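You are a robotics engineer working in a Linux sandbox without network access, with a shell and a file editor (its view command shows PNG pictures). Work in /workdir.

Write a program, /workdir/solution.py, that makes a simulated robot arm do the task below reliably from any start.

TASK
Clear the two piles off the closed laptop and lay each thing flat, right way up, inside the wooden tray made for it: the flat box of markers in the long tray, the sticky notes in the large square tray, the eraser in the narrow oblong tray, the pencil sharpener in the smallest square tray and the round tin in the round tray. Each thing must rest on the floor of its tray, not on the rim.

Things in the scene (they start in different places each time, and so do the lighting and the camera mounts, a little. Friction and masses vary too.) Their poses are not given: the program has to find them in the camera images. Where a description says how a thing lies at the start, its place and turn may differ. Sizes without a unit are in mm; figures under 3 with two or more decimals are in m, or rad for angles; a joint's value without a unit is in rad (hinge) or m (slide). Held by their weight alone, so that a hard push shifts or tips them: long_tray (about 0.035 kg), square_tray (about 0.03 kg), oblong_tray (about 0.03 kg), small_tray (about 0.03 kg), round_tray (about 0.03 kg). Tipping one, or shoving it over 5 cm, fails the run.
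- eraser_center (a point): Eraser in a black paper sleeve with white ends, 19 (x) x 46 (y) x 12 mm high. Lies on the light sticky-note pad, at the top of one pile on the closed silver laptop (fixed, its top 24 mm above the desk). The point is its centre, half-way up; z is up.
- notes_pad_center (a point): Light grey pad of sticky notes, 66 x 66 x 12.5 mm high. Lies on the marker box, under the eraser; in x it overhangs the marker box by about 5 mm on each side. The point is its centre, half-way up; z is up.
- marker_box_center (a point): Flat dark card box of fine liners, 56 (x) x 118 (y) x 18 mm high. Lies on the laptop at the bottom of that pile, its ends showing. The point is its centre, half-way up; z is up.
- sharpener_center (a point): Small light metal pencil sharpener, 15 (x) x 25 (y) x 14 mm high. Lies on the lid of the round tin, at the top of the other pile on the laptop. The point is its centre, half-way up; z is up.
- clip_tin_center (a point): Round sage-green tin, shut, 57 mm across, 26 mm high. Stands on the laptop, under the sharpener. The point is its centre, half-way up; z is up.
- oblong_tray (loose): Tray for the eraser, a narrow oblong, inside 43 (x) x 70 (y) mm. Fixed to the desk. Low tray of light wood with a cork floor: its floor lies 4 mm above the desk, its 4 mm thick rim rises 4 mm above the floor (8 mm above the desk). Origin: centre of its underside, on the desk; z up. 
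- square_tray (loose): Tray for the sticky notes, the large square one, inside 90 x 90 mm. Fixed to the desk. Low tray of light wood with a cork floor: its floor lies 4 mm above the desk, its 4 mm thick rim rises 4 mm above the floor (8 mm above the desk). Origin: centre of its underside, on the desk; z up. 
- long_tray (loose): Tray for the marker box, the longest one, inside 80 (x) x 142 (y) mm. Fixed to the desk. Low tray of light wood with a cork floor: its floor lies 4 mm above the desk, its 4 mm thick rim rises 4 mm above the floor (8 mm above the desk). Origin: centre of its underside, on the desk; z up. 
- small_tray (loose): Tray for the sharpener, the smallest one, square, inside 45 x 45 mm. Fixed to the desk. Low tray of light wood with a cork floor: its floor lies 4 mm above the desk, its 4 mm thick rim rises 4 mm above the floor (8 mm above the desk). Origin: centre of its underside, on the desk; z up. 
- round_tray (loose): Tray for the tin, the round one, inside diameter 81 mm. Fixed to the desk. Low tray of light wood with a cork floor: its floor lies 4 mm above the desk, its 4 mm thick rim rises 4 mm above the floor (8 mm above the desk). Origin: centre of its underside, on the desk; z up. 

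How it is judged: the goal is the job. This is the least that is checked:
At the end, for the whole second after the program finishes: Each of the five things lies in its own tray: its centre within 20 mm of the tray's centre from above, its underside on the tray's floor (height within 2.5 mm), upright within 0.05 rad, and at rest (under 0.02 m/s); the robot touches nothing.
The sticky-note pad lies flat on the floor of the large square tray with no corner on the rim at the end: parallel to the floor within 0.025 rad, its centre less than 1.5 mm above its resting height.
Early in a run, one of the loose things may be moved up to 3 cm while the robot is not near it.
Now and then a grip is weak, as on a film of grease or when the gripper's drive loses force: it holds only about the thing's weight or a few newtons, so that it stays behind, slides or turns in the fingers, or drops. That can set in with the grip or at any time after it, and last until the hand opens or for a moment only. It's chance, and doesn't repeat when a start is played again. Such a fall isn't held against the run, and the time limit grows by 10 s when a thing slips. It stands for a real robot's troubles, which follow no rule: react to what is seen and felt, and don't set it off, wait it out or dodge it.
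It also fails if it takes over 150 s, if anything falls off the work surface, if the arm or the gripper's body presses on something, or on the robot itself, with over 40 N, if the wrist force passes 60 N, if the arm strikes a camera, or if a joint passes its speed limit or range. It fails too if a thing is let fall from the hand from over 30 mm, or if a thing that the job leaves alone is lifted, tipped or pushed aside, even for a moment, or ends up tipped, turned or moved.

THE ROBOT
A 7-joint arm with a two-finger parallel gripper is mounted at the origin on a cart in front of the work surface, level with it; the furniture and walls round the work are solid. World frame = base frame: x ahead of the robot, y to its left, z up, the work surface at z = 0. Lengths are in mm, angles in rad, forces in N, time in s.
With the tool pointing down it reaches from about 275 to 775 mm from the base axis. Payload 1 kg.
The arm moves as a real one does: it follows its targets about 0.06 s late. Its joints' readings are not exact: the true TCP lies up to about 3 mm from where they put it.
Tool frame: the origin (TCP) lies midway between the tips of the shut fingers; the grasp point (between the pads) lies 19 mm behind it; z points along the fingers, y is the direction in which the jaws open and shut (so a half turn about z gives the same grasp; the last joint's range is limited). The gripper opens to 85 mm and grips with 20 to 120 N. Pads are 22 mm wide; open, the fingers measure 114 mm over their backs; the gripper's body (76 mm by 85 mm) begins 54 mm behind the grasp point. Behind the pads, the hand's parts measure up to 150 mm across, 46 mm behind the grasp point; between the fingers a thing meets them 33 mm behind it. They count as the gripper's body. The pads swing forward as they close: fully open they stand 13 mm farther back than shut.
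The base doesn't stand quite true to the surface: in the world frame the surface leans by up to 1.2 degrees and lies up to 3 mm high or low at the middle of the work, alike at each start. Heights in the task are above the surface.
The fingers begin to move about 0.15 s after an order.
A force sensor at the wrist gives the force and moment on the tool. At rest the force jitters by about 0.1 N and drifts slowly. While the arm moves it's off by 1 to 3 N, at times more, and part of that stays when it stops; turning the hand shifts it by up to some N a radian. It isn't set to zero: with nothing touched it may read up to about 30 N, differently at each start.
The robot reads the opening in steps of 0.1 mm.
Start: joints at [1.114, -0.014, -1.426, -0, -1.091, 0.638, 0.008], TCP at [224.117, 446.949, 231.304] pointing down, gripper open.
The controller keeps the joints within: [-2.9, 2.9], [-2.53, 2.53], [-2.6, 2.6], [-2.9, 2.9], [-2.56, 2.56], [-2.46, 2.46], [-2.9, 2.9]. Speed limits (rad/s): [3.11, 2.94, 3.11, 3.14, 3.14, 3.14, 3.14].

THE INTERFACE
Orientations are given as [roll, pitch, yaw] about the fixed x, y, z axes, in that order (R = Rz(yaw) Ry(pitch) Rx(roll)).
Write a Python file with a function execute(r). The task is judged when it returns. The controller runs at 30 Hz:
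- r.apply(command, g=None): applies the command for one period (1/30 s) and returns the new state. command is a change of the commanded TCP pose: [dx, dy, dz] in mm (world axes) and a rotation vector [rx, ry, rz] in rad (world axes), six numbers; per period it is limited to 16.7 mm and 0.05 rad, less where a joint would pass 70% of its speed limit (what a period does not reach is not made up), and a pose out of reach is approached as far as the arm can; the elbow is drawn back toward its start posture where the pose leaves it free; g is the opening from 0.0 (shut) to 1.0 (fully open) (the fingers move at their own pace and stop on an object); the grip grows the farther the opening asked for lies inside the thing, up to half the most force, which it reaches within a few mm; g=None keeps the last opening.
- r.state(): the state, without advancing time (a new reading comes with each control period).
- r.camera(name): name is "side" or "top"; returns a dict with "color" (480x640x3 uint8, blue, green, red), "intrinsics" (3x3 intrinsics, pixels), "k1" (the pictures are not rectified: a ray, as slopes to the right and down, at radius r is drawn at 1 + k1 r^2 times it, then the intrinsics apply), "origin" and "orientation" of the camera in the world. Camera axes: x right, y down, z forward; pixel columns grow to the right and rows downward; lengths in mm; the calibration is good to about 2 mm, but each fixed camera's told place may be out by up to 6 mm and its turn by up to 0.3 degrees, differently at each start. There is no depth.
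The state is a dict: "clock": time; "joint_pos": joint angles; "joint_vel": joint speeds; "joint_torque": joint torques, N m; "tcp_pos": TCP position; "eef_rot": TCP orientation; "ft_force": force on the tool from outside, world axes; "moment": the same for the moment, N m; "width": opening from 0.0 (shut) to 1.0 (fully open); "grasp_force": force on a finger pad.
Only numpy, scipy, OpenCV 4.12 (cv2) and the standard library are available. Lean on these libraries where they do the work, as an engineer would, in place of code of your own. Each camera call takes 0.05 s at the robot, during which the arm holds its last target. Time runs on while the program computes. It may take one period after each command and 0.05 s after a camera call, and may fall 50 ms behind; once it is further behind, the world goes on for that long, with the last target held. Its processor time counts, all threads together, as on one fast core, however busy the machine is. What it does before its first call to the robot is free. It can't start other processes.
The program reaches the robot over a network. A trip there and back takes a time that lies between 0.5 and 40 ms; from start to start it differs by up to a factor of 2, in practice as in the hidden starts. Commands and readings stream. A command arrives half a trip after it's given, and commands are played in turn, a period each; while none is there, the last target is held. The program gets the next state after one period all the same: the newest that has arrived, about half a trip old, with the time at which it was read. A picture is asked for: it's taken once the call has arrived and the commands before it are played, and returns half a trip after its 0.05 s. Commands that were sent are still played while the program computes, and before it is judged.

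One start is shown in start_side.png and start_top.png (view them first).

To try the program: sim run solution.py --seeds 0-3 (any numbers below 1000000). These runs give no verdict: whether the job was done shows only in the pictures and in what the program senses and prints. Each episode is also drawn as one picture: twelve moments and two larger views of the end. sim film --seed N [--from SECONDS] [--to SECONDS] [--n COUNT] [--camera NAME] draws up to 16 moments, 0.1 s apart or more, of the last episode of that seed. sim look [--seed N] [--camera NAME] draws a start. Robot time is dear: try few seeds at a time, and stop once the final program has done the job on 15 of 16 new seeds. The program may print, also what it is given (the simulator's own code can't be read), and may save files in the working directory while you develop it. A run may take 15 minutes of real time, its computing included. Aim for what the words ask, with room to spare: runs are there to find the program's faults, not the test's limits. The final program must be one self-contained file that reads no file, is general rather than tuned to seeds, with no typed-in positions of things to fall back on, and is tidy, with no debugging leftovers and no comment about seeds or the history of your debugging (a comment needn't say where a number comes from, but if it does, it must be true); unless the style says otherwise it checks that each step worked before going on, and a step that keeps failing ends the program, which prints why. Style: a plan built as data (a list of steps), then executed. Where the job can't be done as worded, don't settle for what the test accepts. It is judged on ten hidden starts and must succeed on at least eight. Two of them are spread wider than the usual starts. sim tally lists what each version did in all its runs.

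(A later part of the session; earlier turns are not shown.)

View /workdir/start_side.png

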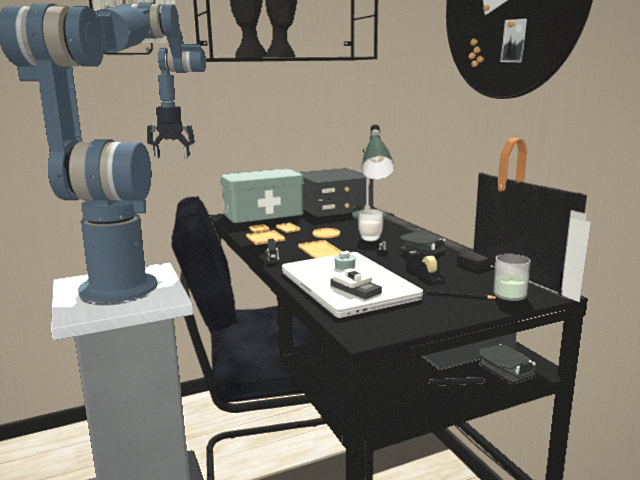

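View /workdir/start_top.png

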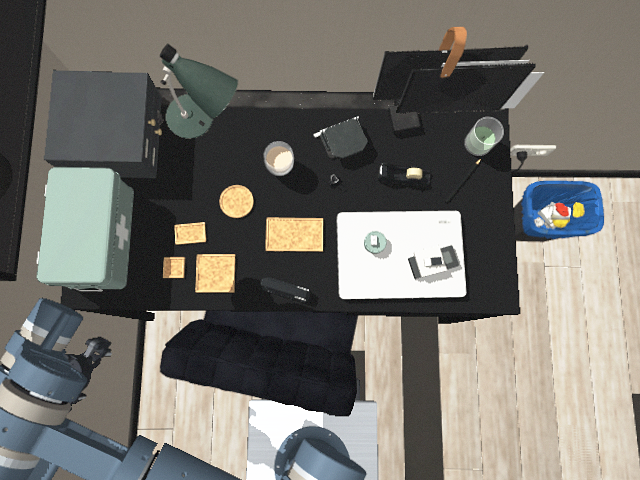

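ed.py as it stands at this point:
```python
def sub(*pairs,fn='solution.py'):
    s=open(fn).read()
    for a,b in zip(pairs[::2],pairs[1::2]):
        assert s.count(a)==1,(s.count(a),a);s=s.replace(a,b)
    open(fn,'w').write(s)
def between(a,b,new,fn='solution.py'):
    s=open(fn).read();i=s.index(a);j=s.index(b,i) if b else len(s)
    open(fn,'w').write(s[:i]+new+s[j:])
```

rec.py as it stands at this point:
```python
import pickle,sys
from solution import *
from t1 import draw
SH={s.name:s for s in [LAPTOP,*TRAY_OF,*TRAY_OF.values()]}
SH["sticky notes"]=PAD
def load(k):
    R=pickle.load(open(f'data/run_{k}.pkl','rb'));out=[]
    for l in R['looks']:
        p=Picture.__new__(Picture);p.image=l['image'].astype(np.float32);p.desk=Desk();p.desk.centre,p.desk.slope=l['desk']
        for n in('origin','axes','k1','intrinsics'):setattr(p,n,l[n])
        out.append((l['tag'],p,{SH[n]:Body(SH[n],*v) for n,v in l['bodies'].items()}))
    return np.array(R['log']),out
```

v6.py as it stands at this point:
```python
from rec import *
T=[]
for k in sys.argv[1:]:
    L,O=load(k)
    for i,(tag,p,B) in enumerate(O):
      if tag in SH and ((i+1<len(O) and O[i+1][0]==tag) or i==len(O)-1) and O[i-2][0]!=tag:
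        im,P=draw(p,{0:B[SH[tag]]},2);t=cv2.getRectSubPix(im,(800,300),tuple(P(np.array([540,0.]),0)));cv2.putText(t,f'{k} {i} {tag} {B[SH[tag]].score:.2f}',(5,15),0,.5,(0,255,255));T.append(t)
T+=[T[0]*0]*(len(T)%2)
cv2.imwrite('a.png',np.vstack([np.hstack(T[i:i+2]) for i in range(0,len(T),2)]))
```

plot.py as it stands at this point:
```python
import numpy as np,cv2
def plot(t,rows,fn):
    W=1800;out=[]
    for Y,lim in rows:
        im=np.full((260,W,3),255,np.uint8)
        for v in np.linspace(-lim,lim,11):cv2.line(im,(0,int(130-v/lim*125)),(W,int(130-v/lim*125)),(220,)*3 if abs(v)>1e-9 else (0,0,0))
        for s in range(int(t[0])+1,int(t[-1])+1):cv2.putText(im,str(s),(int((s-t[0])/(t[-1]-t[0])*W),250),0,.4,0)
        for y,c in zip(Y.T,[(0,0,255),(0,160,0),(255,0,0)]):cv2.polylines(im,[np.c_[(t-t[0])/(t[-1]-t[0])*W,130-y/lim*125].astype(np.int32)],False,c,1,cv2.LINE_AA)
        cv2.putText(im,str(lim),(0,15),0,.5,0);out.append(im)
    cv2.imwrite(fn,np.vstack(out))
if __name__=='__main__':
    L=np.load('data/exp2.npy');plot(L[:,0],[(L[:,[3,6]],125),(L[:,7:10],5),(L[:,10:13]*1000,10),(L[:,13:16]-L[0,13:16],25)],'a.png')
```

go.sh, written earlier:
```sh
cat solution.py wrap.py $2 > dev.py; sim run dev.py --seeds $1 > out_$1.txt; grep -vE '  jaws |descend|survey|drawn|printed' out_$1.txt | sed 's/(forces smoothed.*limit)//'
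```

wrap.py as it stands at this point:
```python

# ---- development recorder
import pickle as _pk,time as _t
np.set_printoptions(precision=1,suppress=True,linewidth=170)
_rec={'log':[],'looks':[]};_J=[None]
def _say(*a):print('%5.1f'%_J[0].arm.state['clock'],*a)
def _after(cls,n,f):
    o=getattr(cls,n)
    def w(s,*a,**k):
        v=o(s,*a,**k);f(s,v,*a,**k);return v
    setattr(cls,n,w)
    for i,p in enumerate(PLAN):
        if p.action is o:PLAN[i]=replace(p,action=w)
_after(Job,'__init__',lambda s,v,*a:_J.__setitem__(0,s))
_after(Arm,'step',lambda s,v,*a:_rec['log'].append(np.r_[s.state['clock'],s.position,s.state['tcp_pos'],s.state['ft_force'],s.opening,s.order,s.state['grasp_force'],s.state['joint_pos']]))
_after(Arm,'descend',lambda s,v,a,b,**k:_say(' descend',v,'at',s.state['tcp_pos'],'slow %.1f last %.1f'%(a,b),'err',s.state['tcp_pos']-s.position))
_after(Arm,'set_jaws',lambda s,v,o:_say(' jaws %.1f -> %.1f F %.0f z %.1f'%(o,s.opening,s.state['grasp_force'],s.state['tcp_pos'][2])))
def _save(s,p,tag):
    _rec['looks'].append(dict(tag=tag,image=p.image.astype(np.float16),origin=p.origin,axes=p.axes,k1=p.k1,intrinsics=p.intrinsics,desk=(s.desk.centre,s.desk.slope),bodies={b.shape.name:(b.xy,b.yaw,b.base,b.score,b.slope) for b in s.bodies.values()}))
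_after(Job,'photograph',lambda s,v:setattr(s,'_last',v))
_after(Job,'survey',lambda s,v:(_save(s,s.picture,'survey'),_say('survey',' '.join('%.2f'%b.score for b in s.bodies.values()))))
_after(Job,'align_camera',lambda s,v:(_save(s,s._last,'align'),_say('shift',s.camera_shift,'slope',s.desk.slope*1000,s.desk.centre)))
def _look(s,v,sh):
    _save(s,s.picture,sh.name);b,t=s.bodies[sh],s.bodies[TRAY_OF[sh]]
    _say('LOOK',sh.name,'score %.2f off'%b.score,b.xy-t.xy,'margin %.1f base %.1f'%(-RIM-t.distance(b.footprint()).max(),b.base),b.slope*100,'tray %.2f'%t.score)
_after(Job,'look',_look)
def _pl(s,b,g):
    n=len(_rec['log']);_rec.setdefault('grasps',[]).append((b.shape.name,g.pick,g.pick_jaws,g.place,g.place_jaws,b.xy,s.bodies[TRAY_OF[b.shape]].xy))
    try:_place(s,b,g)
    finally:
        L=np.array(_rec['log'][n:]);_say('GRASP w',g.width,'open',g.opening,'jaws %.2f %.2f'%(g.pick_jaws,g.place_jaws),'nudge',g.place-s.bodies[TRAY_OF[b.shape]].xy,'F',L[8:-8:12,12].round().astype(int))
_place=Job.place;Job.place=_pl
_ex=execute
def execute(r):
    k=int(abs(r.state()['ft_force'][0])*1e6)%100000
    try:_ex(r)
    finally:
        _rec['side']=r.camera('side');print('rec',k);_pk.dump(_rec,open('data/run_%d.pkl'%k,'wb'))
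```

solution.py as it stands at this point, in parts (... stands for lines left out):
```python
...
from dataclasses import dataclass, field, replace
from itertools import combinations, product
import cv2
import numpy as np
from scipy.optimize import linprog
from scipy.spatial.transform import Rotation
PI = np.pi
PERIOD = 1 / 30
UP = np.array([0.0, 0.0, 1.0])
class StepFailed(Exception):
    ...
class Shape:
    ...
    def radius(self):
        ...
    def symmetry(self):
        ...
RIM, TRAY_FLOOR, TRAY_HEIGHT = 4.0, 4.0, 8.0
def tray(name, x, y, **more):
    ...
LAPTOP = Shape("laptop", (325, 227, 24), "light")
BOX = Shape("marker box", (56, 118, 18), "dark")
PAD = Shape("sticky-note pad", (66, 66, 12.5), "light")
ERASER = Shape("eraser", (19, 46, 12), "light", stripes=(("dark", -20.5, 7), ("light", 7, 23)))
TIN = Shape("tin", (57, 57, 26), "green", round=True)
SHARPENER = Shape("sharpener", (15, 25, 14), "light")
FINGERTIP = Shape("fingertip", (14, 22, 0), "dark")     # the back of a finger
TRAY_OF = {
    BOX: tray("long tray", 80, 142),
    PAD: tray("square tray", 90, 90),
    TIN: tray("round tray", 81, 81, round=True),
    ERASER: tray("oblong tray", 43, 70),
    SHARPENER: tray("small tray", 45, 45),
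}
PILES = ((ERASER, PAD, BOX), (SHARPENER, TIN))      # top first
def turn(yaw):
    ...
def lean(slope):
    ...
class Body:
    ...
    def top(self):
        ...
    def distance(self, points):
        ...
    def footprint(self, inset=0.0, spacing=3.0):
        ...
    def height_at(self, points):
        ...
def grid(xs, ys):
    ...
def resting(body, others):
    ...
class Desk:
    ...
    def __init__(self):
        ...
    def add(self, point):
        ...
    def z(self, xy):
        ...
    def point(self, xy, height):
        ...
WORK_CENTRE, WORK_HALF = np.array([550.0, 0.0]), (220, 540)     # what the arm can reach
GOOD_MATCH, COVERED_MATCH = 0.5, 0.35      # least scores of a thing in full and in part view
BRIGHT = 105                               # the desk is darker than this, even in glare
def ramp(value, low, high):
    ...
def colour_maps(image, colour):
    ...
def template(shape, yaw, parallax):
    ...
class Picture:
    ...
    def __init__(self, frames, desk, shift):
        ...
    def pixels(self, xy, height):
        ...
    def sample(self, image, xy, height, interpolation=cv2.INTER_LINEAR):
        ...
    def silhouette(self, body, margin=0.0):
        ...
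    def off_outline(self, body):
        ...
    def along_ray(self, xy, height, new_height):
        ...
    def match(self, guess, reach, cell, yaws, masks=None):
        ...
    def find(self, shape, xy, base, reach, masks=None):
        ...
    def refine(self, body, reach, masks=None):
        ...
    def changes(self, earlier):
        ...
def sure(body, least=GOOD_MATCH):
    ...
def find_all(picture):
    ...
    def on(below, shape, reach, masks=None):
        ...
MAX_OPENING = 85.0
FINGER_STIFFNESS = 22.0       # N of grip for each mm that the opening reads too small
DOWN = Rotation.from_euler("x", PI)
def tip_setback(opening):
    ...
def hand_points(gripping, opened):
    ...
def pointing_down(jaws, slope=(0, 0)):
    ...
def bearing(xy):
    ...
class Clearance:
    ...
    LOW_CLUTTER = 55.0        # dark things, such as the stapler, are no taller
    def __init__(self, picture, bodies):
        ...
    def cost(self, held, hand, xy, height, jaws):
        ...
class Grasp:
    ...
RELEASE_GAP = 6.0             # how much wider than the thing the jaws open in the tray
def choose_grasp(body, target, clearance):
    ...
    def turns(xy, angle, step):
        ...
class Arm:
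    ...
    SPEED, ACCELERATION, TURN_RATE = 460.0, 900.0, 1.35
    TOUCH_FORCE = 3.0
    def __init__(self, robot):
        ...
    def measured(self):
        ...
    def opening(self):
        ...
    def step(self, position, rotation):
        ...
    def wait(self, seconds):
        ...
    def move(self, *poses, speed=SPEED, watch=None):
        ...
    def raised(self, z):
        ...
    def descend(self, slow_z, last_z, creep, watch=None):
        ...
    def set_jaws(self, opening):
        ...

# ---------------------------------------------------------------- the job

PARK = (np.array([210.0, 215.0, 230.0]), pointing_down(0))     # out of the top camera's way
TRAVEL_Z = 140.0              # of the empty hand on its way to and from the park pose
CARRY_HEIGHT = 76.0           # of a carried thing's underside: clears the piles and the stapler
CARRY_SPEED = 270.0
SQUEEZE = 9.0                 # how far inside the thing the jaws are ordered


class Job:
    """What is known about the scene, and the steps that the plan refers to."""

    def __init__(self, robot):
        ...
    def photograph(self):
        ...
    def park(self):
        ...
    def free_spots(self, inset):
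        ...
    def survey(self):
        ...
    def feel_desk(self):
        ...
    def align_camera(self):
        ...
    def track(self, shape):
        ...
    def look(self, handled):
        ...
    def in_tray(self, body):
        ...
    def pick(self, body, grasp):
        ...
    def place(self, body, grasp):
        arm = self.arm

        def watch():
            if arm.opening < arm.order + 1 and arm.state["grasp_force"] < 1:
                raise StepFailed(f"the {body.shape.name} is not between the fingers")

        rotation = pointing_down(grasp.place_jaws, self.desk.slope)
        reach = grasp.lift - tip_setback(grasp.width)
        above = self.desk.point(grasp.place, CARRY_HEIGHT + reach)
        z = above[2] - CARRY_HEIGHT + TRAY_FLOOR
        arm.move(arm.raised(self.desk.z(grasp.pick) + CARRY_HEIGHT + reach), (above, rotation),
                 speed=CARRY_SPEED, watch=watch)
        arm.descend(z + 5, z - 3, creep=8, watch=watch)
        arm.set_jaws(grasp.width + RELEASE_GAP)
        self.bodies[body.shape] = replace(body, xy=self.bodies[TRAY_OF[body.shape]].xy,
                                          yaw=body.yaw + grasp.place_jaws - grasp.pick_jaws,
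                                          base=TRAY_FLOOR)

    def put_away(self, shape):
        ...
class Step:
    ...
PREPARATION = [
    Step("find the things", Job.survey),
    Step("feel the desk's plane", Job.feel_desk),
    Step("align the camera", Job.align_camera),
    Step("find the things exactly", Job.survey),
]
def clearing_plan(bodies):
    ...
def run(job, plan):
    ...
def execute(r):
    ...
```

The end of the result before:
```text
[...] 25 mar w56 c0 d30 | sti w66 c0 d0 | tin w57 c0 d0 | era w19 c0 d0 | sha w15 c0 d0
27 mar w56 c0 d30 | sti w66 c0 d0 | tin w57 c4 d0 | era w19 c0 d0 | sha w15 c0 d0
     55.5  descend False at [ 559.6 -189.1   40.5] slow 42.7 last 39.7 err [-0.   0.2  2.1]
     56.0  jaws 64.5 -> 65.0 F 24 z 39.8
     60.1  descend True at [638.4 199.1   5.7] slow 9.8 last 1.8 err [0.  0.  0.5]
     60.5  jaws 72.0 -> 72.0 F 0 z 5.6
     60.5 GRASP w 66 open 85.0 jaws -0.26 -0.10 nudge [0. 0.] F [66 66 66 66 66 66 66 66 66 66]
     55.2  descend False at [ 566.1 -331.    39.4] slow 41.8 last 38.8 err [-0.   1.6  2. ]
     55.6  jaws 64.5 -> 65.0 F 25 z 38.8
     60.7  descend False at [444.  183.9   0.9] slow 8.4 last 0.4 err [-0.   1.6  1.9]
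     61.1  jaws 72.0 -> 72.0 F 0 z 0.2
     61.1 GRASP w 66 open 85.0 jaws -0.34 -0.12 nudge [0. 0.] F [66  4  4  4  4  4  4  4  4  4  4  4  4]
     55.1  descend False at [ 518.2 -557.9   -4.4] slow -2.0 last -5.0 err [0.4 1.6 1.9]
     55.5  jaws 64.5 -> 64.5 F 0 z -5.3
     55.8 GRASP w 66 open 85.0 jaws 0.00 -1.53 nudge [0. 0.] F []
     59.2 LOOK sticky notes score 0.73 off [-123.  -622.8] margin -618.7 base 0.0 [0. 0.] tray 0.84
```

```bash
cd /workdir; python3 - <<'E'
from ed import *
sub("        arm.descend(z + 5, z - 3, creep=8, watch=watch)\n",'''        touched = arm.descend(z + 5, z + 1.5, creep=8, watch=watch)
        # A weak grip cannot feel the floor, so it lets go just above it.
        if not touched and arm.state["grasp_force"] > FIRM_GRIP:
            arm.descend(z + 5, z - 2, creep=8, watch=watch)
''',"SQUEEZE = 9.0","FIRM_GRIP = 40.0\nSQUEEZE = 9.0")
sub("enumerate(PLAN)","enumerate(PREPARATION)","PLAN[i]","PREPARATION[i]",fn='wrap.py')
E
cat > v7.py <<'E'
from rec import *
T=[]
for k in sys.argv[1:]:
    L,O=load(k);a=[o for o in O if o[0]=='survey'][-1];b=O[-1]
    ch=b[1].changes(a[1])*(sum(b[1].silhouette(x,3) for x in [*a[2].values(),*b[2].values()])==0)
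    im,P=draw(b[1],{},2);c=cv2.resize(ch,None,fx=2,fy=2)>.5;im[c,2]=255
    t=cv2.getRectSubPix(im,(900,440),tuple(P(np.array([620,30.]),0)));cv2.putText(t,k,(5,15),0,.5,(0,255,255));T.append(t)
    print(k,'tray moves',[round(float(np.linalg.norm(a[2][s].xy-b[2][s].xy)),1) for s in TRAY_OF.values()],'early moves',[(s.name,round(float(d))) for s in a[2] if (d:=np.linalg.norm(a[2][s].xy-O[0][2][s].xy-a[2][LAPTOP].xy+O[0][2][LAPTOP].xy))>5],'q7 %.2f'%np.abs(L[:,-1]).max())
T+=[T[0]*0]*(len(T)%2)
cv2.imwrite('b.png',np.vstack([np.hstack(T[i:i+2]) for i in range(0,len(T),2)]))
E
sh go.sh 16,20,23,14 drop.py | cut -c1-130 | grep -v GRASP; K=$(grep ' rec ' out_16,20,23,14.txt | awk '{print $2}'); python3 v6.py $K; python3 v7.py $K
```

View /workdir/a.png

View /workdir/b.png

```text
seed 16: ran (121.69 s, 6.59 s of it while the program computed)
  peaks : {'wrist_N': 18.38, 'joint_speed': 0.68}
     16.0 shift [2.5 4.5] slope [6.9 6.6] [ 594.5 -211.2   -0.2]
     24.8 DROP at [613.  -61.7  81.7]
     27.6 LOOK sharpener score 0.89 off [ -22.7 -398.6] margin -385.9 base 0.0 [0. 0.] tray 0.84
    put away the sharpener: the sharpener is not between the fingers
     39.9 LOOK sharpener score 0.85 off [-0.3  0.3] margin 9.1 base 4.0 [0. 0.] tray 0.77
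     51.0 LOOK tin score 0.75 off [-0.4  1. ] margin 11.0 base 4.0 [0. 0.] tray 0.65
     57.8 DROP at [499.7  33.6  81.5]
     60.3 LOOK eraser score 0.75 off [  12.3 -105.6] margin -95.6 base 0.0 [0. 0.] tray 0.85
    put away the eraser: the eraser is not between the fingers
     67.5 LOOK eraser score 0.77 off [   5.4 -105.1] margin -95.0 base 0.0 [0. 0.] tray 0.85
    put away the eraser: the eraser is not between the fingers
     74.7 LOOK eraser score 0.76 off [   0.2 -101.8] margin -91.5 base 0.0 [0. 0.] tray 0.85
    put away the eraser: the eraser is not between the fingers
     85.5 LOOK eraser score 0.87 off [ 2.2 -0.9] margin 9.3 base 4.0 [0. 0.] tray 0.72
     97.9 LOOK sticky-note pad score 0.87 off [-0.2  0.1] margin 11.7 base 4.0 [0. 0.] tray 0.59
    104.7 DROP at [587.7 -91.   77.8]
    107.6 LOOK marker box score 0.65 off [ -57.9 -294.8] margin -290.9 base 13.0 [ -9.1 -21.2] tray 0.84
    put away the marker box: the marker box is not between the fingers
    119.9 LOOK marker box score 0.77 off [0.5 2.6] margin 9.4 base 4.0 [0. 0.] tray 0.63
    All five things lie in their trays.
    rec 13518
seed 20: ran (109.62 s, 5.16 s of it while the program computed)
  peaks : {'wrist_N': 20.08, 'joint_speed': 0.66}
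     16.4 shift [-1.  6.] slope [6.9 6.6] [ 487.7 -353.3   -1.9]
     24.5 DROP at [ 527.  -178.2   80.4]
     27.3 LOOK sharpener score 0.90 off [  39.7 -167.3] margin -161.8 base 0.0 [0. 0.] tray 0.84
    put away the sharpener: the sharpener is not between the fingers
     38.3 LOOK sharpener score 0.87 off [-3.9 -2. ] margin 8.2 base 4.0 [0. 0.] tray 0.78
     50.8 LOOK tin score 0.72 off [-2.8  4.7] margin 6.9 base 4.0 [0. 0.] tray 0.57
     56.5 DROP at [ 510.4 -367.4   78.9]
     59.7 LOOK eraser score 0.70 off [ -31.2 -735.7] margin -726.0 base 46.6 [  6.2 -36.5] tray 0.85
    put away the eraser: the eraser is not between the fingers
     73.9 LOOK eraser score 0.82 off [-3.8  4.3] margin 7.5 base 4.0 [0. 0.] tray 0.75
     79.8 DROP at [ 529.  -310.5   72.7]
     82.9 LOOK sticky-note pad score 0.69 off [ -56.  -259.3] margin -248.9 base 24.0 [0. 0.] tray 0.85
    put away the sticky-note pad: the sticky-note pad is not between the fingers
     94.6 LOOK sticky-note pad score 0.87 off [-2.4 -0. ] margin 9.4 base 4.0 [0. 0.] tray 0.59
    107.7 LOOK marker box score 0.72 off [-4.2  3.8] margin 7.8 base 4.0 [0. 0.] tray 0.63
    All five things lie in their trays.
    rec 45698
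seed 23: ran (84.43 s, 5.49 s of it while the program computed)
  peaks : {'wrist_N': 16.54, 'joint_speed': 0.68}
     16.0 shift [-1.5  3. ] slope [7.  6.6] [ 571.5 -182.2   -0.2]
     24.1 DROP at [488.6 -80.3  80.7]
     27.0 LOOK sharpener score 0.90 off [ 40.6 -34.1] margin -32.9 base 0.0 [0. 0.] tray 0.84
    put away the sharpener: the sharpener is not between the fingers
     38.0 LOOK sharpener score 0.86 off [1.1 2. ] margin 7.6 base 4.0 [0. 0.] tray 0.78
     50.2 LOOK tin score 0.72 off [1.2 2.7] margin 9.3 base 4.0 [0. 0.] tray 0.59
     55.7 DROP at [ 542.5 -258.3   79.8]
     58.7 LOOK eraser score 0.54 off [-143.1 -489.7] margin -494.8 base 42.0 [0. 0.] tray 0.87
    put away the eraser: the eraser is not between the fingers
     66.5 LOOK eraser score 0.52 off [-143.6 -489.2] margin -494.2 base 42.0 [-0.  0.] tray 0.87
    put away the eraser: the eraser is not between the fingers
     74.3 LOOK eraser score 0.53 off [-142.6 -490.6] margin -495.4 base 42.0 [-0.  0.] tray 0.87
    put away the eraser: the eraser is not between the fingers
     82.3 LOOK eraser score 0.53 off [-143.1 -489.7] margin -494.8 base 42.0 [0. 0.] tray 0.87
    put away the eraser: the eraser is not between the fingers
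    Stopped: could not put away the eraser in 4 tries.
    rec 43446
seed 14: ran (107.07 s, 5.62 s of it while the program computed)
  peaks : {'wrist_N': 18.49, 'joint_speed': 0.71}
     16.3 shift [-0.5 -6.5] slope [6.9 6.6] [ 483.9 -244.9   -1.2]
     31.1 LOOK sharpener score 0.86 off [-2.7  2.1] margin 7.0 base 4.0 [-0.  0.] tray 0.79
     36.8 DROP at [ 504.3 -138.8   79.1]
     39.7 LOOK tin score 0.77 off [-134.7 -333.8] margin -347.5 base 0.0 [0. 0.] tray 0.85
    put away the tin: the tin is not between the fingers
     51.7 LOOK tin score 0.67 off [-3.2  2.3] margin 8.0 base 4.0 [0. 0.] tray 0.58
     63.3 LOOK eraser score 0.88 off [0.2 1.5] margin 10.4 base 4.0 [0. 0.] tray 0.73
     69.8 DROP at [613.4 -39.7  75.1]
     72.8 LOOK sticky-note pad score 0.88 off [-23.4 -52.5] margin -46.5 base 7.0 [-0.8 18.9] tray 0.68
    put away the sticky-note pad: the sticky-note pad is not between the fingers
     83.7 LOOK sticky-note pad score 0.86 off [-1.3  2.9] margin 8.5 base 4.0 [0. 0.] tray 0.65
     90.5 DROP at [514.9 -91.5  77.3]
     93.2 LOOK marker box score 0.69 off [  36.  -400.1] margin -393.2 base 9.5 [ 1.  16.8] tray 0.85
    put away the marker box: the marker box is not between the fingers
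    105.2 LOOK marker box score 0.83 off [-3.5  3.1] margin 8.6 base 4.0 [0. 0.] tray 0.64
    All five things lie in their trays.
    rec 29900
4 run
13518 tray moves [1.2, 0.0, 2.2, 2.1, 1.1] early moves [('square tray', 32)] q7 2.17
45698 tray moves [0.9, 0.0, 0.5, 0.0, 0.0] early moves [('long tray', 22)] q7 2.38
43446 tray moves [0.0, 0.0, 0.0, 0.0, 0.0] early moves [('small tray', 17)] q7 2.13
29900 tray moves [0.0, 0.0, 0.5, 8.6, 0.0] early moves [('round tray', 19)] q7 2.34
```

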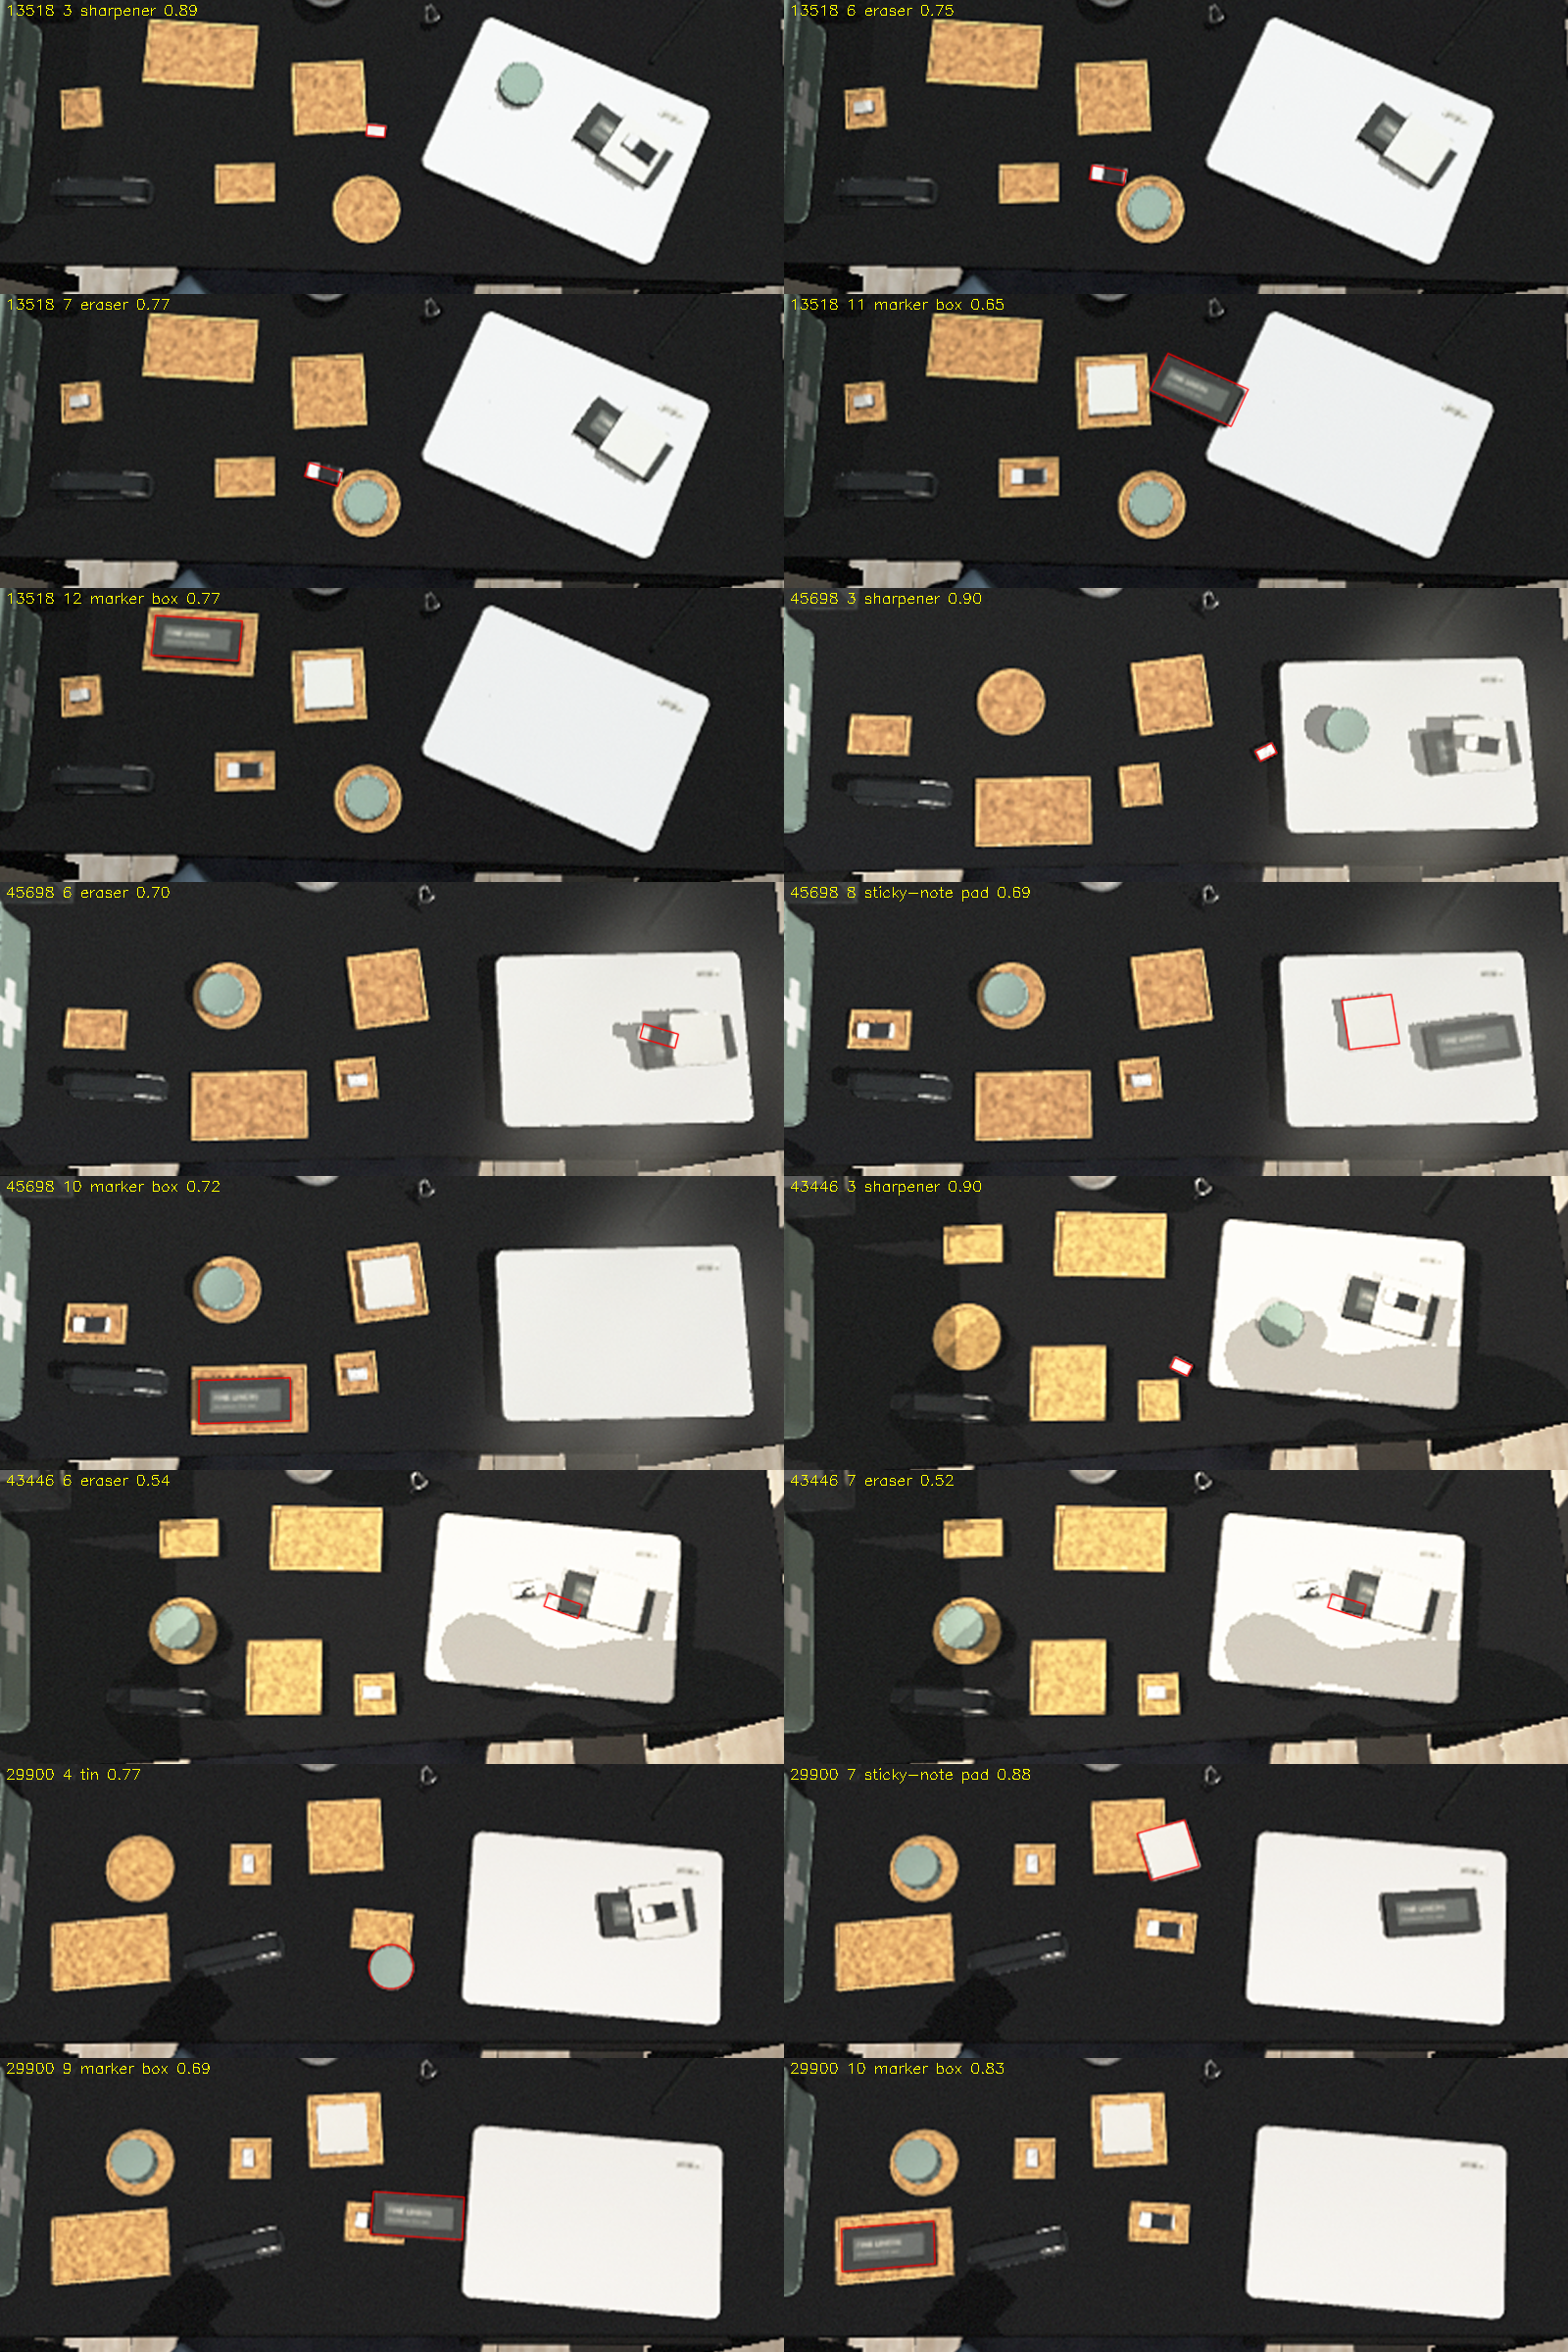

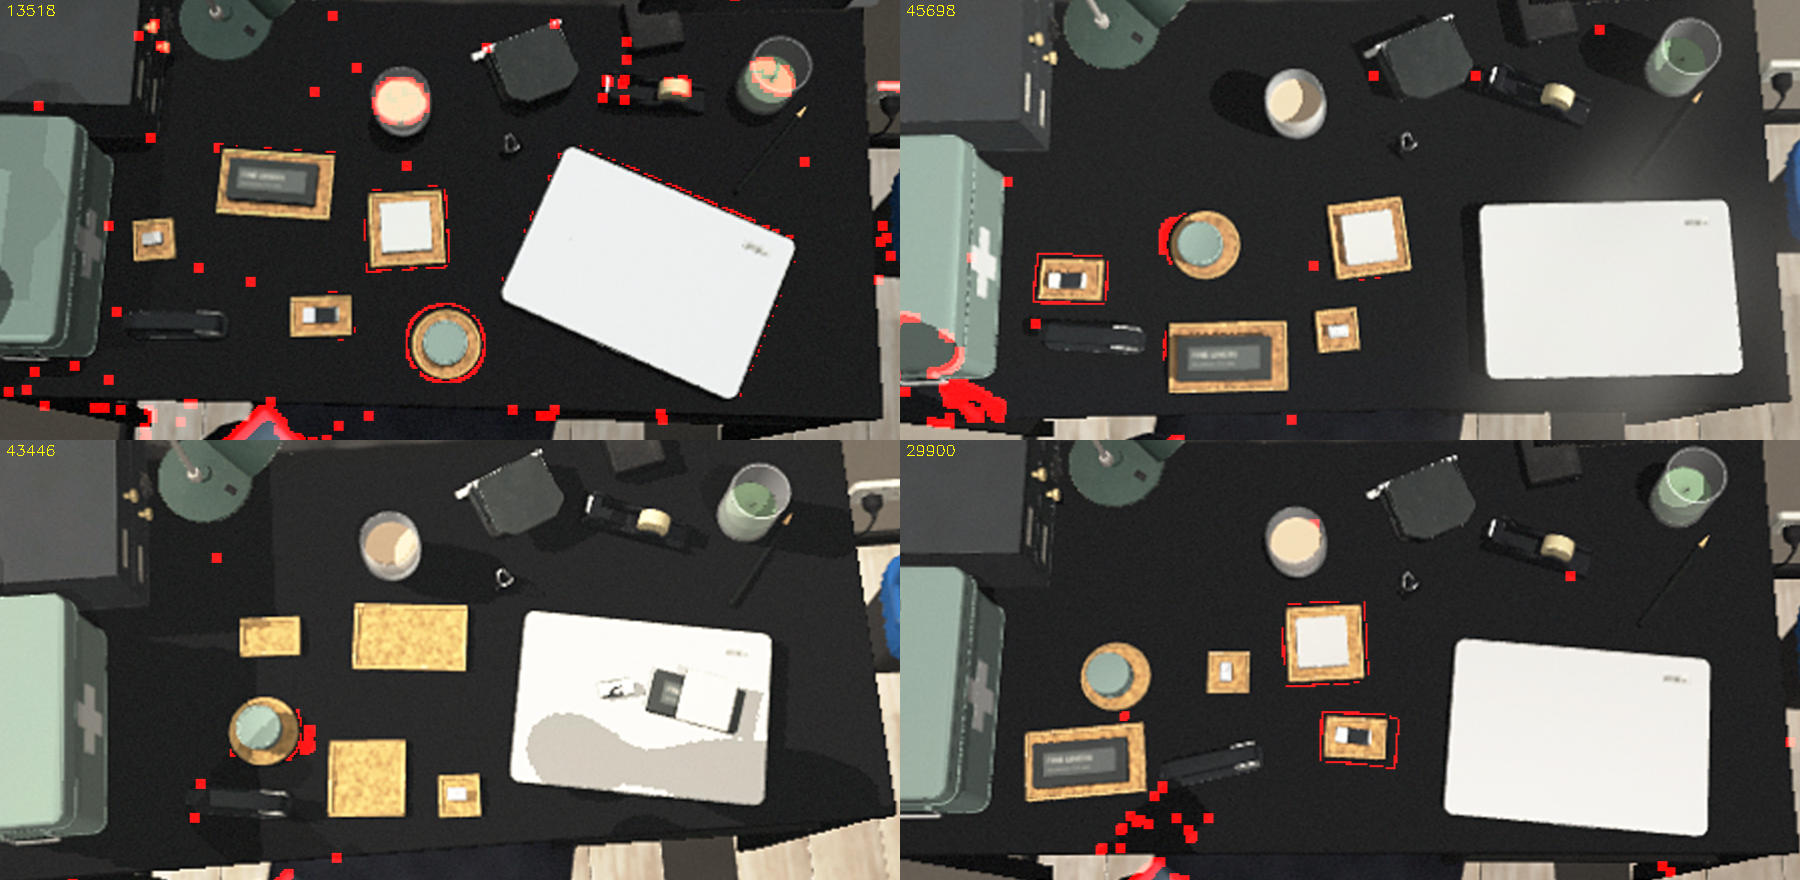

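```bash
cd /workdir; sed -n '/seed 16:/,/seed 20:/p' out_16,20,23,14.txt | tail -52 | cut -c1-130; python3 - <<'E'
from rec import *
from plot import plot
L,O=load(13518);L=L[L[:,0]>50]
plot(L[:,0],[(L[:,1:4],700),(L[:,4:7]-np.roll(L[:,1:4],2,0),25),(L[:,13:16],2.5),(L[:,16:19],2.5),(np.gradient(L[:,13:16],axis=0)*30,3)],'a.png')
E
```

View /workdir/a.png

```text
     44.3  descend False at [ 623.  -167.5   28.6] slow 30.8 last 27.8 err [0.5 0.7 1.5]
     44.8  jaws 55.5 -> 55.7 F 6 z 27.7
     48.4  descend False at [454.3  32.6   9.9] slow 12.9 last 9.4 err [0.3 0.7 1.2]
     48.8  jaws 63.0 -> 62.9 F 0 z 9.3
     48.8 GRASP w 57 open 85.0 jaws 0.00 -0.00 nudge [0. 0.] F [63 63 15 15 15 15 15 15 15]
     51.0 LOOK tin score 0.75 off [-0.4  1. ] margin 11.0 base 4.0 [0. 0.] tray 0.65
     55.2  descend False at [ 534.2 -319.3   58.6] slow 60.9 last 57.9 err [0.6 0.6 1.4]
     55.7  jaws 17.5 -> 18.0 F 21 z 57.7
     57.8 DROP at [499.7  33.6  81.5]
     58.4 GRASP w 19 open 49 jaws -0.63 0.06 nudge [0. 0.] F [59 59 59 59 59  0]
     60.3 LOOK eraser score 0.75 off [  12.3 -105.6] margin -95.6 base 0.0 [0. 0.] tray 0.85
    put away the eraser: the eraser is not between the fingers
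     64.4  descend False at [497.1  90.9   6.5] slow 8.8 last 5.8 err [0.7 1.1 1.6]
     64.9  jaws 17.5 -> 18.0 F 23 z 5.7
     65.3 GRASP w 19 open 49 jaws -0.15 0.06 nudge [0. 0.] F []
     67.5 LOOK eraser score 0.77 off [   5.4 -105.1] margin -95.0 base 0.0 [0. 0.] tray 0.85
    put away the eraser: the eraser is not between the fingers
     71.7  descend False at [490.2  90.9   6.4] slow 8.8 last 5.8 err [0.7 0.6 2.2]
     72.2  jaws 17.5 -> 18.1 F 26 z 5.6
     72.5 GRASP w 19 open 49 jaws -0.27 0.06 nudge [0. 0.] F []
     74.7 LOOK eraser score 0.76 off [   0.2 -101.8] margin -91.5 base 0.0 [0. 0.] tray 0.85
    put away the eraser: the eraser is not between the fingers
     78.8  descend False at [485.1  93.8   6.5] slow 8.8 last 5.8 err [0.8 0.3 2.8]
     79.3  jaws 17.5 -> 18.0 F 23 z 5.8
     82.6  descend False at [485.  195.3  12.5] slow 15.4 last 11.9 err [ 0.8 -0.1  2.6]
     82.9  descend True at [485.  195.3  10.6] slow 15.4 last 8.4 err [ 0.8 -0.1  1.1]
     83.3  jaws 25.0 -> 25.0 F 0 z 10.5
     83.3 GRASP w 19 open 49 jaws -0.35 0.06 nudge [0. 0.] F [58 58 58 58 58 58 58 58 58]
     85.5 LOOK eraser score 0.87 off [ 2.2 -0.9] margin 9.3 base 4.0 [0. 0.] tray 0.72
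     89.9  descend False at [ 535.5 -314.    39.3] slow 41.7 last 38.7 err [ 0.4 -0.1  2.6]
     90.3  jaws 64.5 -> 65.0 F 25 z 38.6
     94.8  descend False at [606.3  87.7   5.9] slow 8.9 last 5.4 err [ 0.3 -0.1  2.4]
     95.0  descend True at [606.4  87.7   4.5] slow 8.9 last 1.9 err [ 0.4 -0.1  1. ]
     95.4  jaws 72.0 -> 72.0 F 0 z 4.3
     95.4 GRASP w 66 open 85.0 jaws -0.59 0.09 nudge [0. 0.] F [66 66 66 66 66 66 66 66 66 66 66 67]
     97.9 LOOK sticky-note pad score 0.87 off [-0.2  0.1] margin 11.7 base 4.0 [0. 0.] tray 0.59
    102.4  descend False at [ 543.9 -303.5   25. ] slow 27.1 last 24.1 err [ 0.6 -0.2  2.5]
    102.9  jaws 54.5 -> 55.0 F 29 z 24.3
    104.7 DROP at [587.7 -91.   77.8]
    105.3 GRASP w 56 open 85.0 jaws -0.59 -0.04 nudge [0. 0.] F [64 64 64 64 42]
    107.6 LOOK marker box score 0.65 off [ -57.9 -294.8] margin -290.9 base 13.0 [ -9.1 -21.2] tray 0.84
    put away the marker box: the marker box is not between the fingers
    112.1  descend False at [605.3 -28.2  16.2] slow 18.4 last 15.4 err [0.9 0.9 2.5]
    112.6  jaws 54.5 -> 55.0 F 29 z 15.4
    116.6  descend False at [662.9 266.7  10.7] slow 13.7 last 10.2 err [0.7 1.2 2.3]
    116.9  descend True at [662.8 266.7   8.8] slow 13.7 last 6.7 err [0.7 1.2 0.8]
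    117.3  jaws 62.0 -> 62.0 F 0 z 8.8
    117.3 GRASP w 56 open 85.0 jaws -0.41 -0.04 nudge [0. 0.] F [63 63 63 63 63 63 63 63 63 63 64]
    119.9 LOOK marker box score 0.77 off [0.5 2.6] margin 9.4 base 4.0 [0. 0.] tray 0.63
    All five things lie in their trays.
    rec 13518
seed 20: ran (109.62 s, 5.16 s of it while the program computed)
```

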